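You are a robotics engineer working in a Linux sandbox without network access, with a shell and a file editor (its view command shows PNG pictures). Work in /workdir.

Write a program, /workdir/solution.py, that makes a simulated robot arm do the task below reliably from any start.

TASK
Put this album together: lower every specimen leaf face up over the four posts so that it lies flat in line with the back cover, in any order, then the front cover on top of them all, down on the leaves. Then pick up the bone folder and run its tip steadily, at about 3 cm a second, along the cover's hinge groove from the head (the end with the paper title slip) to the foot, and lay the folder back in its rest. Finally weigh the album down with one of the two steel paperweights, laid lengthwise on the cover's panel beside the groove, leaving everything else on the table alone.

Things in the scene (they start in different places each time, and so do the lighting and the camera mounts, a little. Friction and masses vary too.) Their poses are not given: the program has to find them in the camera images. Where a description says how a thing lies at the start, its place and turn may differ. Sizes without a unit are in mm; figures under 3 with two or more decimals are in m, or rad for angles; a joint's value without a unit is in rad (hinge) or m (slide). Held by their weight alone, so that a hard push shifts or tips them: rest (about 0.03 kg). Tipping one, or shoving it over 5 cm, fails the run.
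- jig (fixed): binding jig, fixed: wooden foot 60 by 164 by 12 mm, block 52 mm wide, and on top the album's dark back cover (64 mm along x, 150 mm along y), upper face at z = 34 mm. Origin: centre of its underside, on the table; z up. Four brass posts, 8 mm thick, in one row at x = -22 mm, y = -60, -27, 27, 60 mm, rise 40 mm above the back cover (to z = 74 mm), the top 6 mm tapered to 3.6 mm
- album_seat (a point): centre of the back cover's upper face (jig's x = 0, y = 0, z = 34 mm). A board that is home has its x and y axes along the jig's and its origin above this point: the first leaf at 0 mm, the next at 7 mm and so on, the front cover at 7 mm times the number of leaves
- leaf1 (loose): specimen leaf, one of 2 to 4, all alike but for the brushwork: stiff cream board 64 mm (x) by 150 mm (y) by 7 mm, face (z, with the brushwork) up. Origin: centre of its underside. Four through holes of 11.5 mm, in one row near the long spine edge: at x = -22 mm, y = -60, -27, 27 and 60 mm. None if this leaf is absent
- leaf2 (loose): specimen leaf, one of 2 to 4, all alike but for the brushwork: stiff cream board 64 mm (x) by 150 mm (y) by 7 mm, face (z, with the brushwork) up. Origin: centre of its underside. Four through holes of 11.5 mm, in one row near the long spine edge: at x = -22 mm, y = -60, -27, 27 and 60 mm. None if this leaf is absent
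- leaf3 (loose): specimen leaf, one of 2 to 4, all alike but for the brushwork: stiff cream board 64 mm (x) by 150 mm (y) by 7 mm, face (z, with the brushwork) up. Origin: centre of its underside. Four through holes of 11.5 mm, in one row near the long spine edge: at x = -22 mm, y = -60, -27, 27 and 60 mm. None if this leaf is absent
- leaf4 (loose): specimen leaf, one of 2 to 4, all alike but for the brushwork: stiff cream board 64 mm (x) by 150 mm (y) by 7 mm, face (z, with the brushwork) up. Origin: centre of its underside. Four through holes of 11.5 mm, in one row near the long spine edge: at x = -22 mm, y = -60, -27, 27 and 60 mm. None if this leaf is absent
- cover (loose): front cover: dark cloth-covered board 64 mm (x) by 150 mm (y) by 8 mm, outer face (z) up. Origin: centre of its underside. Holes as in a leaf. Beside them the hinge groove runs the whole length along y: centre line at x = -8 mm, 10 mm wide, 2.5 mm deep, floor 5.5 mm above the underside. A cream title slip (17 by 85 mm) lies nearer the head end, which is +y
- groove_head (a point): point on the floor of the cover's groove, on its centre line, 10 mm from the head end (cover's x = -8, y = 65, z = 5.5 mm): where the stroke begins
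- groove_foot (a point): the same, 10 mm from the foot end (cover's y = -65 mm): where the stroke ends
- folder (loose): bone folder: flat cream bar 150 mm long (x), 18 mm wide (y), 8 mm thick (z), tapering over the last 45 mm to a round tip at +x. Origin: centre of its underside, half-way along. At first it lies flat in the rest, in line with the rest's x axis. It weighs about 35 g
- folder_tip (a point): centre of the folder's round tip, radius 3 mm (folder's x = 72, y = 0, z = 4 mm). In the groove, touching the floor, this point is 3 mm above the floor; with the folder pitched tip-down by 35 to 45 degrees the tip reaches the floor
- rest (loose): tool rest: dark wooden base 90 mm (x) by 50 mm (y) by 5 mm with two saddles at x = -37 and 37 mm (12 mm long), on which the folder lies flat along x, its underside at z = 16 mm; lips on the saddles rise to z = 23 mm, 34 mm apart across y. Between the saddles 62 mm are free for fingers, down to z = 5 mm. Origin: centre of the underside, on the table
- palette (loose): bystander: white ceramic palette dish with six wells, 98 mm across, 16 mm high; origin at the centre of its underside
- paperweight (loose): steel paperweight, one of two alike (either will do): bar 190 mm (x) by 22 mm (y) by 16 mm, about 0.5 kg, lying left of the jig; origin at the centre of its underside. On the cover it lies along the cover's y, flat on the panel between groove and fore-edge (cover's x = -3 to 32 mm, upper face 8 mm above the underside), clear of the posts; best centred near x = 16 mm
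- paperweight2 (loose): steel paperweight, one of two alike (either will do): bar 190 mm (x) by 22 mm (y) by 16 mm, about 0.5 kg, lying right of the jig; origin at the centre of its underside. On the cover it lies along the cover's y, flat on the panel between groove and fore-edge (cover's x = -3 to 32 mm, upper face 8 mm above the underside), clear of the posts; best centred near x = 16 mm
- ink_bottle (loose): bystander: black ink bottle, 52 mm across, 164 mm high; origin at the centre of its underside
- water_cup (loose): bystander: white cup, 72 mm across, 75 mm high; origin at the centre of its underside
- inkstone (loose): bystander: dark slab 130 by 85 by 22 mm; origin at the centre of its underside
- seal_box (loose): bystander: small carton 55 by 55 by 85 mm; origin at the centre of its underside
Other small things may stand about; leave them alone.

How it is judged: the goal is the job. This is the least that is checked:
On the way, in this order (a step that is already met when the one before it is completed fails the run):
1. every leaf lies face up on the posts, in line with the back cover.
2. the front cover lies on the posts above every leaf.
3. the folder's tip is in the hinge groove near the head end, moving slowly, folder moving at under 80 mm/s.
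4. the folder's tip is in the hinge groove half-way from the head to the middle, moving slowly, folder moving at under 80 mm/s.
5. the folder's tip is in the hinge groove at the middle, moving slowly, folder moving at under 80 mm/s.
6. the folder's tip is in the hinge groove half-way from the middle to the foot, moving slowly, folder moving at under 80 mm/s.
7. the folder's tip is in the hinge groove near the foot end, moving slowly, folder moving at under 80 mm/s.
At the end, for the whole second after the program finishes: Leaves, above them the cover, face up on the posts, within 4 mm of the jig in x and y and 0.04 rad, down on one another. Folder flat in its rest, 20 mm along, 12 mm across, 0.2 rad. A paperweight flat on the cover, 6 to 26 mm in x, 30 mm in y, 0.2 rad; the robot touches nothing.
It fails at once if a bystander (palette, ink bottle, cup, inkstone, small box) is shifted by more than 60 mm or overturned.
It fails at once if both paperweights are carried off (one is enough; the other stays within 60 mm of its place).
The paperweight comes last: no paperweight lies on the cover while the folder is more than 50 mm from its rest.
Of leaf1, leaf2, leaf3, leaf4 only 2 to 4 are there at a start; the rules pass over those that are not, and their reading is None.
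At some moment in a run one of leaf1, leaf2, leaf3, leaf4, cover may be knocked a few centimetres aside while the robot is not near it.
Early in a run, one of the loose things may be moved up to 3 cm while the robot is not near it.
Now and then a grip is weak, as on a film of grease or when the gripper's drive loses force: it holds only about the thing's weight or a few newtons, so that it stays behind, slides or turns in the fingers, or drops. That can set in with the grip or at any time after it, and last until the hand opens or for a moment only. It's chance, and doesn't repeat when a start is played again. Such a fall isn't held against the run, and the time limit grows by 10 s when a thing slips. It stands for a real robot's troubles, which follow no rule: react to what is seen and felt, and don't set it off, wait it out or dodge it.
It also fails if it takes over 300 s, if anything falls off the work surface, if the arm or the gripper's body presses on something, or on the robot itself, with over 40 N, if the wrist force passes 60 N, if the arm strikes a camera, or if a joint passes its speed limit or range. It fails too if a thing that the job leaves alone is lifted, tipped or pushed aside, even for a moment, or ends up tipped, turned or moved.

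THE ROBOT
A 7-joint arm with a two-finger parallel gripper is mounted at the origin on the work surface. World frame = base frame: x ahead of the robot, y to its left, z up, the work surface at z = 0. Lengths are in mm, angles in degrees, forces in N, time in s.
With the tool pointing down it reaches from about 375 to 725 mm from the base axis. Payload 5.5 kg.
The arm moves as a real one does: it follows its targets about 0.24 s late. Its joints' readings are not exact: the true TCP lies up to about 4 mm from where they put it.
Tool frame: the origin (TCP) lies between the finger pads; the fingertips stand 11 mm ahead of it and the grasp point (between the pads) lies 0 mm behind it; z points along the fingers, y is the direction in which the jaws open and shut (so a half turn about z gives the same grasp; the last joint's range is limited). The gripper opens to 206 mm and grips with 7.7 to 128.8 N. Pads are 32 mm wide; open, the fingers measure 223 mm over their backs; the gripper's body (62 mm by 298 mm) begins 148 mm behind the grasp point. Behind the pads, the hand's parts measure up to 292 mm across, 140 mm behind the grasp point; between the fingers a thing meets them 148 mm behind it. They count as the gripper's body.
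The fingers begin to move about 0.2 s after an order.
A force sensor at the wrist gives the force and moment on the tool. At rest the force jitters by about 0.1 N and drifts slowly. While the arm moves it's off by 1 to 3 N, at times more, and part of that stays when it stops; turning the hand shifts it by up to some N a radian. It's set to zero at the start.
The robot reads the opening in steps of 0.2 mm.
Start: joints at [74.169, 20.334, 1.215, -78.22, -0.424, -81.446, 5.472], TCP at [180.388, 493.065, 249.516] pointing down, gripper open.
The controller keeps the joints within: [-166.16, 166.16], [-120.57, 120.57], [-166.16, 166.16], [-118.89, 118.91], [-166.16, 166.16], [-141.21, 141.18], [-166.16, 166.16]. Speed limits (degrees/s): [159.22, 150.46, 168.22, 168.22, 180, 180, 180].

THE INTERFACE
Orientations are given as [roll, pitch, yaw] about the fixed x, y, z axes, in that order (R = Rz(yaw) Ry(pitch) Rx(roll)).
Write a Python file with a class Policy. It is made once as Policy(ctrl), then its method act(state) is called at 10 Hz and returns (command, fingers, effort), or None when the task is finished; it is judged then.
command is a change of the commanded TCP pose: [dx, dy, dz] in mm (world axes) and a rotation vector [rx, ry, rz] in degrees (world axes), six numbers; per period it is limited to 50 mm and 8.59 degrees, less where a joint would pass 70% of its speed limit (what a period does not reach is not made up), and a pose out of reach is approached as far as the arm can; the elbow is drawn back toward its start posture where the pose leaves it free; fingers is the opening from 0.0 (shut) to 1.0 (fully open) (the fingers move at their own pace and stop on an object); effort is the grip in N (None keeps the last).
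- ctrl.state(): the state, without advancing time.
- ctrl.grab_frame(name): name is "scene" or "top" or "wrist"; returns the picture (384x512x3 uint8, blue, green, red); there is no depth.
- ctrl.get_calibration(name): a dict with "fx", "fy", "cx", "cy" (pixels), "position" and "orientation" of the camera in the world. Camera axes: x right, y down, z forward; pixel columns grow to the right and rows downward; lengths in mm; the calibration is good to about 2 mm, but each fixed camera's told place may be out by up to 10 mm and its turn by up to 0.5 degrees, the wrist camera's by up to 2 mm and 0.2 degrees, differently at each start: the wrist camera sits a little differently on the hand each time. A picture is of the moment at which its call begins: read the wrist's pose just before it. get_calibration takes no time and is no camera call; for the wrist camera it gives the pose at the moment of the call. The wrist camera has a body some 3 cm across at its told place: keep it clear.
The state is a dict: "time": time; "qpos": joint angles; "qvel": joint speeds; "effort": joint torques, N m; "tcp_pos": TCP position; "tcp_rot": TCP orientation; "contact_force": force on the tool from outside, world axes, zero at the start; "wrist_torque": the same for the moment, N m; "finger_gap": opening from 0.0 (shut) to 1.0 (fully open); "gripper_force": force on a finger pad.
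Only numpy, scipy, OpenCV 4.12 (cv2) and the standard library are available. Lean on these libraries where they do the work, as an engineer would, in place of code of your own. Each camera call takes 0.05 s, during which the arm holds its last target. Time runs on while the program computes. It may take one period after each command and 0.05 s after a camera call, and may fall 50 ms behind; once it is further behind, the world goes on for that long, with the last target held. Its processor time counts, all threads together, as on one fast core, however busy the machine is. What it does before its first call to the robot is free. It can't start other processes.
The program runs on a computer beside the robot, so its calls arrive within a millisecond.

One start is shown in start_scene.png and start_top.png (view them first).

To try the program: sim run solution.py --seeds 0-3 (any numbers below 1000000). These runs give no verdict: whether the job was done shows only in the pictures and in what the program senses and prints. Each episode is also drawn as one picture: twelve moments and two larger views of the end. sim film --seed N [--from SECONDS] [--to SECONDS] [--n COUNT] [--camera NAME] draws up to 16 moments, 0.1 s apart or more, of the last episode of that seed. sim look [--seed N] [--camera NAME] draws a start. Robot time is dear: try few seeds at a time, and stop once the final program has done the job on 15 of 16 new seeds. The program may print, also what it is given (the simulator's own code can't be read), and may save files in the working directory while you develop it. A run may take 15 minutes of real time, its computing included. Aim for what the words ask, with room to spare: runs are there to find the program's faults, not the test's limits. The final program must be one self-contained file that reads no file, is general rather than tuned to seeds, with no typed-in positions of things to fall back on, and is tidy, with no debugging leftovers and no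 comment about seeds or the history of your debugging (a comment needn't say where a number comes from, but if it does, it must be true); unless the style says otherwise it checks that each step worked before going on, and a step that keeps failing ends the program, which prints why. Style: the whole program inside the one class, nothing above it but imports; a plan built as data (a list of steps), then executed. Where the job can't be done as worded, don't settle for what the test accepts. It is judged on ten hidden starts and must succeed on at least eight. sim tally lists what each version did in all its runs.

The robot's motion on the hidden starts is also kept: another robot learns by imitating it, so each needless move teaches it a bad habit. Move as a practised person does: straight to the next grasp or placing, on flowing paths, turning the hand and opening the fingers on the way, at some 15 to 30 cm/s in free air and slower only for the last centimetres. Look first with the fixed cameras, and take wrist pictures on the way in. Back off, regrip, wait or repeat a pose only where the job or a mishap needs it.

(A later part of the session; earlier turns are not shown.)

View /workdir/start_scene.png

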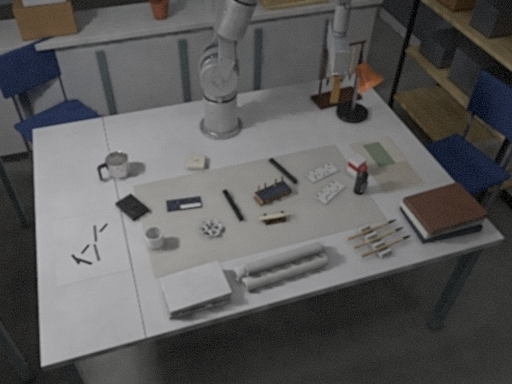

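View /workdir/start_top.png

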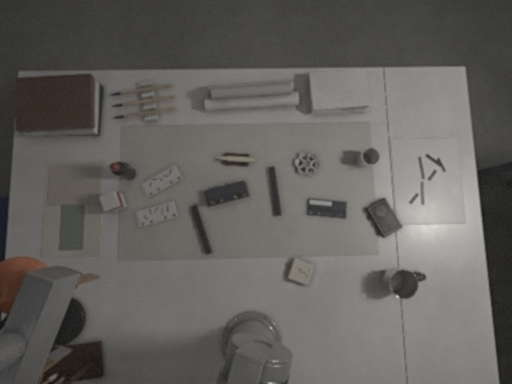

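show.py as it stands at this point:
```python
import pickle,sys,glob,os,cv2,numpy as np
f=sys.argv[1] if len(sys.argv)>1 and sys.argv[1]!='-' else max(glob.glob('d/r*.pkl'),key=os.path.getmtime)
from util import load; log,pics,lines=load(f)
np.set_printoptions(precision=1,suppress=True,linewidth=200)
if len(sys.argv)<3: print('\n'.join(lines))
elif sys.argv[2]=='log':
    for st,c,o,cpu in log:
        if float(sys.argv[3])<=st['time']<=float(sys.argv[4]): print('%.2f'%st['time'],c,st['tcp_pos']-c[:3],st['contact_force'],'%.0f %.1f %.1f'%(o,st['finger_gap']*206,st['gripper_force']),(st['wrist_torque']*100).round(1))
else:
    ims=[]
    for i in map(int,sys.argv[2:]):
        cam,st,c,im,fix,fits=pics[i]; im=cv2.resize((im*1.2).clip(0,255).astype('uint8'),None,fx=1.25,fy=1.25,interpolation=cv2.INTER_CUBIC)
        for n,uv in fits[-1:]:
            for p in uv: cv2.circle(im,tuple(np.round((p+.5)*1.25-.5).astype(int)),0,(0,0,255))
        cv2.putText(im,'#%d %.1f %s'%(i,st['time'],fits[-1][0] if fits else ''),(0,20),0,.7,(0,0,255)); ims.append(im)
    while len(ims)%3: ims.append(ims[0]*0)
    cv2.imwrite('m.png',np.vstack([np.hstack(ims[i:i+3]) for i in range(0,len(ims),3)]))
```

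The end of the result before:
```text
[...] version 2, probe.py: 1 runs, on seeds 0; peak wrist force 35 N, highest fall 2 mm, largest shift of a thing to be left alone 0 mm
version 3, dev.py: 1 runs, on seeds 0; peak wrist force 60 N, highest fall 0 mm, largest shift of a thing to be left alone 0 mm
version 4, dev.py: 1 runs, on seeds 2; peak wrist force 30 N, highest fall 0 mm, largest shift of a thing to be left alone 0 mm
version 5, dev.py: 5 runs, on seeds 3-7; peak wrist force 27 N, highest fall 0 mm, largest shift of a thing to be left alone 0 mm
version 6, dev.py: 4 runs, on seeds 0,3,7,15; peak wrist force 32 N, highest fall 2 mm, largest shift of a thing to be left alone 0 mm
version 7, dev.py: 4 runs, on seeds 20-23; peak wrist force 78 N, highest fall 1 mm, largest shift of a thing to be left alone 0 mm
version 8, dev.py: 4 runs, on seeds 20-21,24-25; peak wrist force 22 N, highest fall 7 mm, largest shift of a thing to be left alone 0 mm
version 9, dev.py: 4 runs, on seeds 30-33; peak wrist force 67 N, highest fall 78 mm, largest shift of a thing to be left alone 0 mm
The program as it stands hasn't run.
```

```bash
cd /workdir && sed -n 776,852p solution.py; ls -t d/*.pkl | head -8; for f in $(ls -t d/*.pkl | head -4); do echo $f; python3 show.py $f | grep -v '   ' | head -40; done
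```

```text
        blue, green, red = cv2.split(cv2.GaussianBlur(view.picture, (0, 0), 1))
        _, _, stats, centres = cv2.connectedComponentsWithStats(
            (red - np.maximum(blue, green) > 0.14 * red + 4).astype(np.uint8))
        best, darkest = None, 0.8 * np.median(view.grey)
        for area, centre in zip(stats[1:, cv2.CC_STAT_AREA], centres[1:]):
            ray = view.T[:3, :3] @ np.r_[(centre - view.centre) / view.focal, 1]
            top = view.T[:3, 3] + ray * (self.BOTTLE_TOP - 8 - view.T[2, 3]) / ray[2]
            body = [(top[0] + x, top[1] + y, 85) for x in (-10, 10) for y in (-10, 10)]
            shade = self.sample(view.grey, self.project(view, np.array([body]))).max()
            if 10 < area < 250 and 300 < np.linalg.norm(top[:2]) < 950 and top[0] > 250 and shade < darkest:
                best, darkest = np.r_[top[:2], self.BOTTLE_TOP], shade
        return best

    def track_bottle(self):
        bottle = self.find_bottle(self.look("top"))
        if bottle is not None and np.linalg.norm(bottle - self.bottle) < 50:
            self.bottle = bottle

    def sight(self, thing, view):
        """Finds a thing near where it was last seen."""
        guesses = [thing.T]
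        if thing.flat:
            guesses.append(self.search_near(view, thing.kind, thing.T, 66, 40))
        if thing.kind == "folder":
            guesses += [T @ self.pose(yaw=180) for T in guesses]
        fits = [self.fit_thing(thing, view, guess, self.freedom(thing)) for guess in guesses]
        T, quality = max(fits, key=lambda f: f[1] * (not self.belongs_to_another(thing, f[0])))
        if quality < 0.4 or self.belongs_to_another(thing, T):
            return False
        thing.T = T
        if thing.kind == "folder" and not thing.failures:
            self.rest = T @ self.pose(z=-self.SADDLE)
        return True

    def refine(self, thing, view):
        """Measures a thing from close above, a board's height included."""
        if thing.flat:
            expected = self.level_of(thing)
            if expected is not None:
                thing.T[2, 3] = expected
            if thing.along:
                T, _ = self.fit_thing(thing, view, thing.T, self.LEVEL)
                doubt = 2.5 if thing.kind == "leaf" else 1.2
                thing.T[2, 3] += np.clip(T[2, 3] - thing.T[2, 3], -doubt, doubt)
                if expected is not None:
                    self.table_heights.append(thing.T[:3, 3].copy())
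        T, quality = self.fit_thing(thing, view, thing.T, self.freedom(thing))
        if quality < 0.45:
            raise self.Mishap("it does not look right from close by")
        thing.T = T
        if thing.kind == "folder" and not thing.failures:
            self.rest = T @ self.pose(z=-self.SADDLE)

    def level_of(self, thing):
        """The height of the table or the saddles, if the thing lies on one of them."""
        table = self.table_at(thing.T)
        if thing.kind == "folder" and self.in_rest(thing):
            return table + self.SADDLE
        return table if thing.T[2, 3] < table + 4.5 or not thing.failures else None

    def brushwork(self, view, T):
        """Edges of a leaf's brush strokes, which show against any background."""
        x, y = np.meshgrid(np.arange(-10, 28, 0.5), np.arange(-70, 70, 0.5))
        uv = self.project(view, self.apply(T, np.dstack([x, y, np.full_like(x, self.LEAF)])))
        face = self.sample(view.grey, uv)
        face *= 160 / np.median(face)
        edges = cv2.Canny(face.clip(0, 255).astype(np.uint8), 80, 110, L2gradient=True) > 0
        edges &= cv2.erode(self.sample(view.free, uv, cv2.INTER_NEAREST), np.ones((7, 7))) > 0
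        gy, gx = (g[edges] for g in np.gradient(face))
        size = np.hypot(gx, gy) + 1e-6
        rows = np.c_[x[edges], y[edges], gx / size, gy / size][::5]
        if len(rows) < 10:
            raise self.Mishap("it lies face down")
        model = np.zeros((len(rows), 8))
        model[:, [0, 1, 3, 4]], model[:, 2], model[:, 6] = rows, self.LEAF, 1
        return model

d/r32414.pkl
d/r15172.pkl
d/r12597.pkl
d/r27531.pkl
d/r7997.pkl
d/r33341.pkl
d/r21755.pkl
d/r34100.pkl
d/r32414.pkl
0.0 CPU 0.58
4.4 PICK leaf
7.1 CARRY leaf
9.3 RECOVER leaf
10.8 PICK leaf
13.5 CARRY leaf
17.3 PICK leaf
20.4 CARRY leaf
24.7 PICK leaf
28.1 CARRY leaf
32.5 PICK leaf
37.3 CARRY leaf
42.5 PICK cover
45.9 CARRY cover
48.4 RECOVER cover
49.8 found [463.88 -82.33  66.96] -24.275180125762702 13.68427274523545 False
49.8 PICK cover
49.8 CPU 0.12
50.2 RECOVER cover
51.0 found [546.78 -90.17  10.09] 0.5203089857126796 9.621275969261545 False
51.0 PICK cover
53.6 CARRY cover
57.0 PICK folder
60.2 CARRY folder
66.6 RECOVER folder
68.5 PICK folder
68.5 CPU 1.60
73.6 RECOVER folder
76.2 PICK folder
76.2 CPU 1.63
81.2 RECOVER folder
83.5 PICK folder
83.5 CPU 1.72
86.5 RECOVER folder
88.5 PICK folder
88.5 CPU 1.66
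92.5 CARRY folder
100.9 CARRY folder
105.0 PICK weight
109.1 CARRY weight
d/r15172.pkl
0.0 CPU 0.56
4.6 PICK leaf
7.8 CARRY leaf
10.9 RECOVER leaf
12.5 PICK leaf
17.2 CARRY leaf
22.6 PICK cover
25.3 CARRY cover
28.1 RECOVER cover
d/r12597.pkl
0.0 bottle [643.52 384.59 164.  ] jig [503.3  104.97  -0.  ] [('cover', array([475., 357.]), 5), ('weight', array([464., -67.]), 6), ('weight', array([503., 240.]), 14), ('leaf', array([608., 154.]), 3), ('leaf', array([ 327., -314.]), -5), ('folder', array([630., -54.]), 79)]
0.0 CPU 0.57
3.6 PICK leaf
7.3 CARRY leaf
10.8 RECOVER leaf
12.3 CPU 1.23
14.7 CPU 2.45
20.2 CPU 0.26
d/r27531.pkl
0.0 bottle [637.92 469.41 164.  ] jig [570.42 140.47  -0.  ] [('cover', array([567., -60.]), 17), ('weight', array([409., 141.]), 165), ('weight', array([419., -47.]), 14), ('leaf', array([605., 338.]), -3), ('leaf', array([ 480., -251.]), 20), ('leaf', array([442., 338.]), -15), ('folder', array([676.,  89.]), 96)]
0.0 CPU 0.59
3.7 PICK leaf
7.2 CARRY leaf
9.0 RECOVER leaf
10.6 PICK leaf
12.8 RECOVER leaf
14.1 PICK leaf
14.1 CPU 0.12
15.9 RECOVER leaf
17.1 PICK leaf
17.1 CPU 0.18
19.1 RECOVER leaf
```

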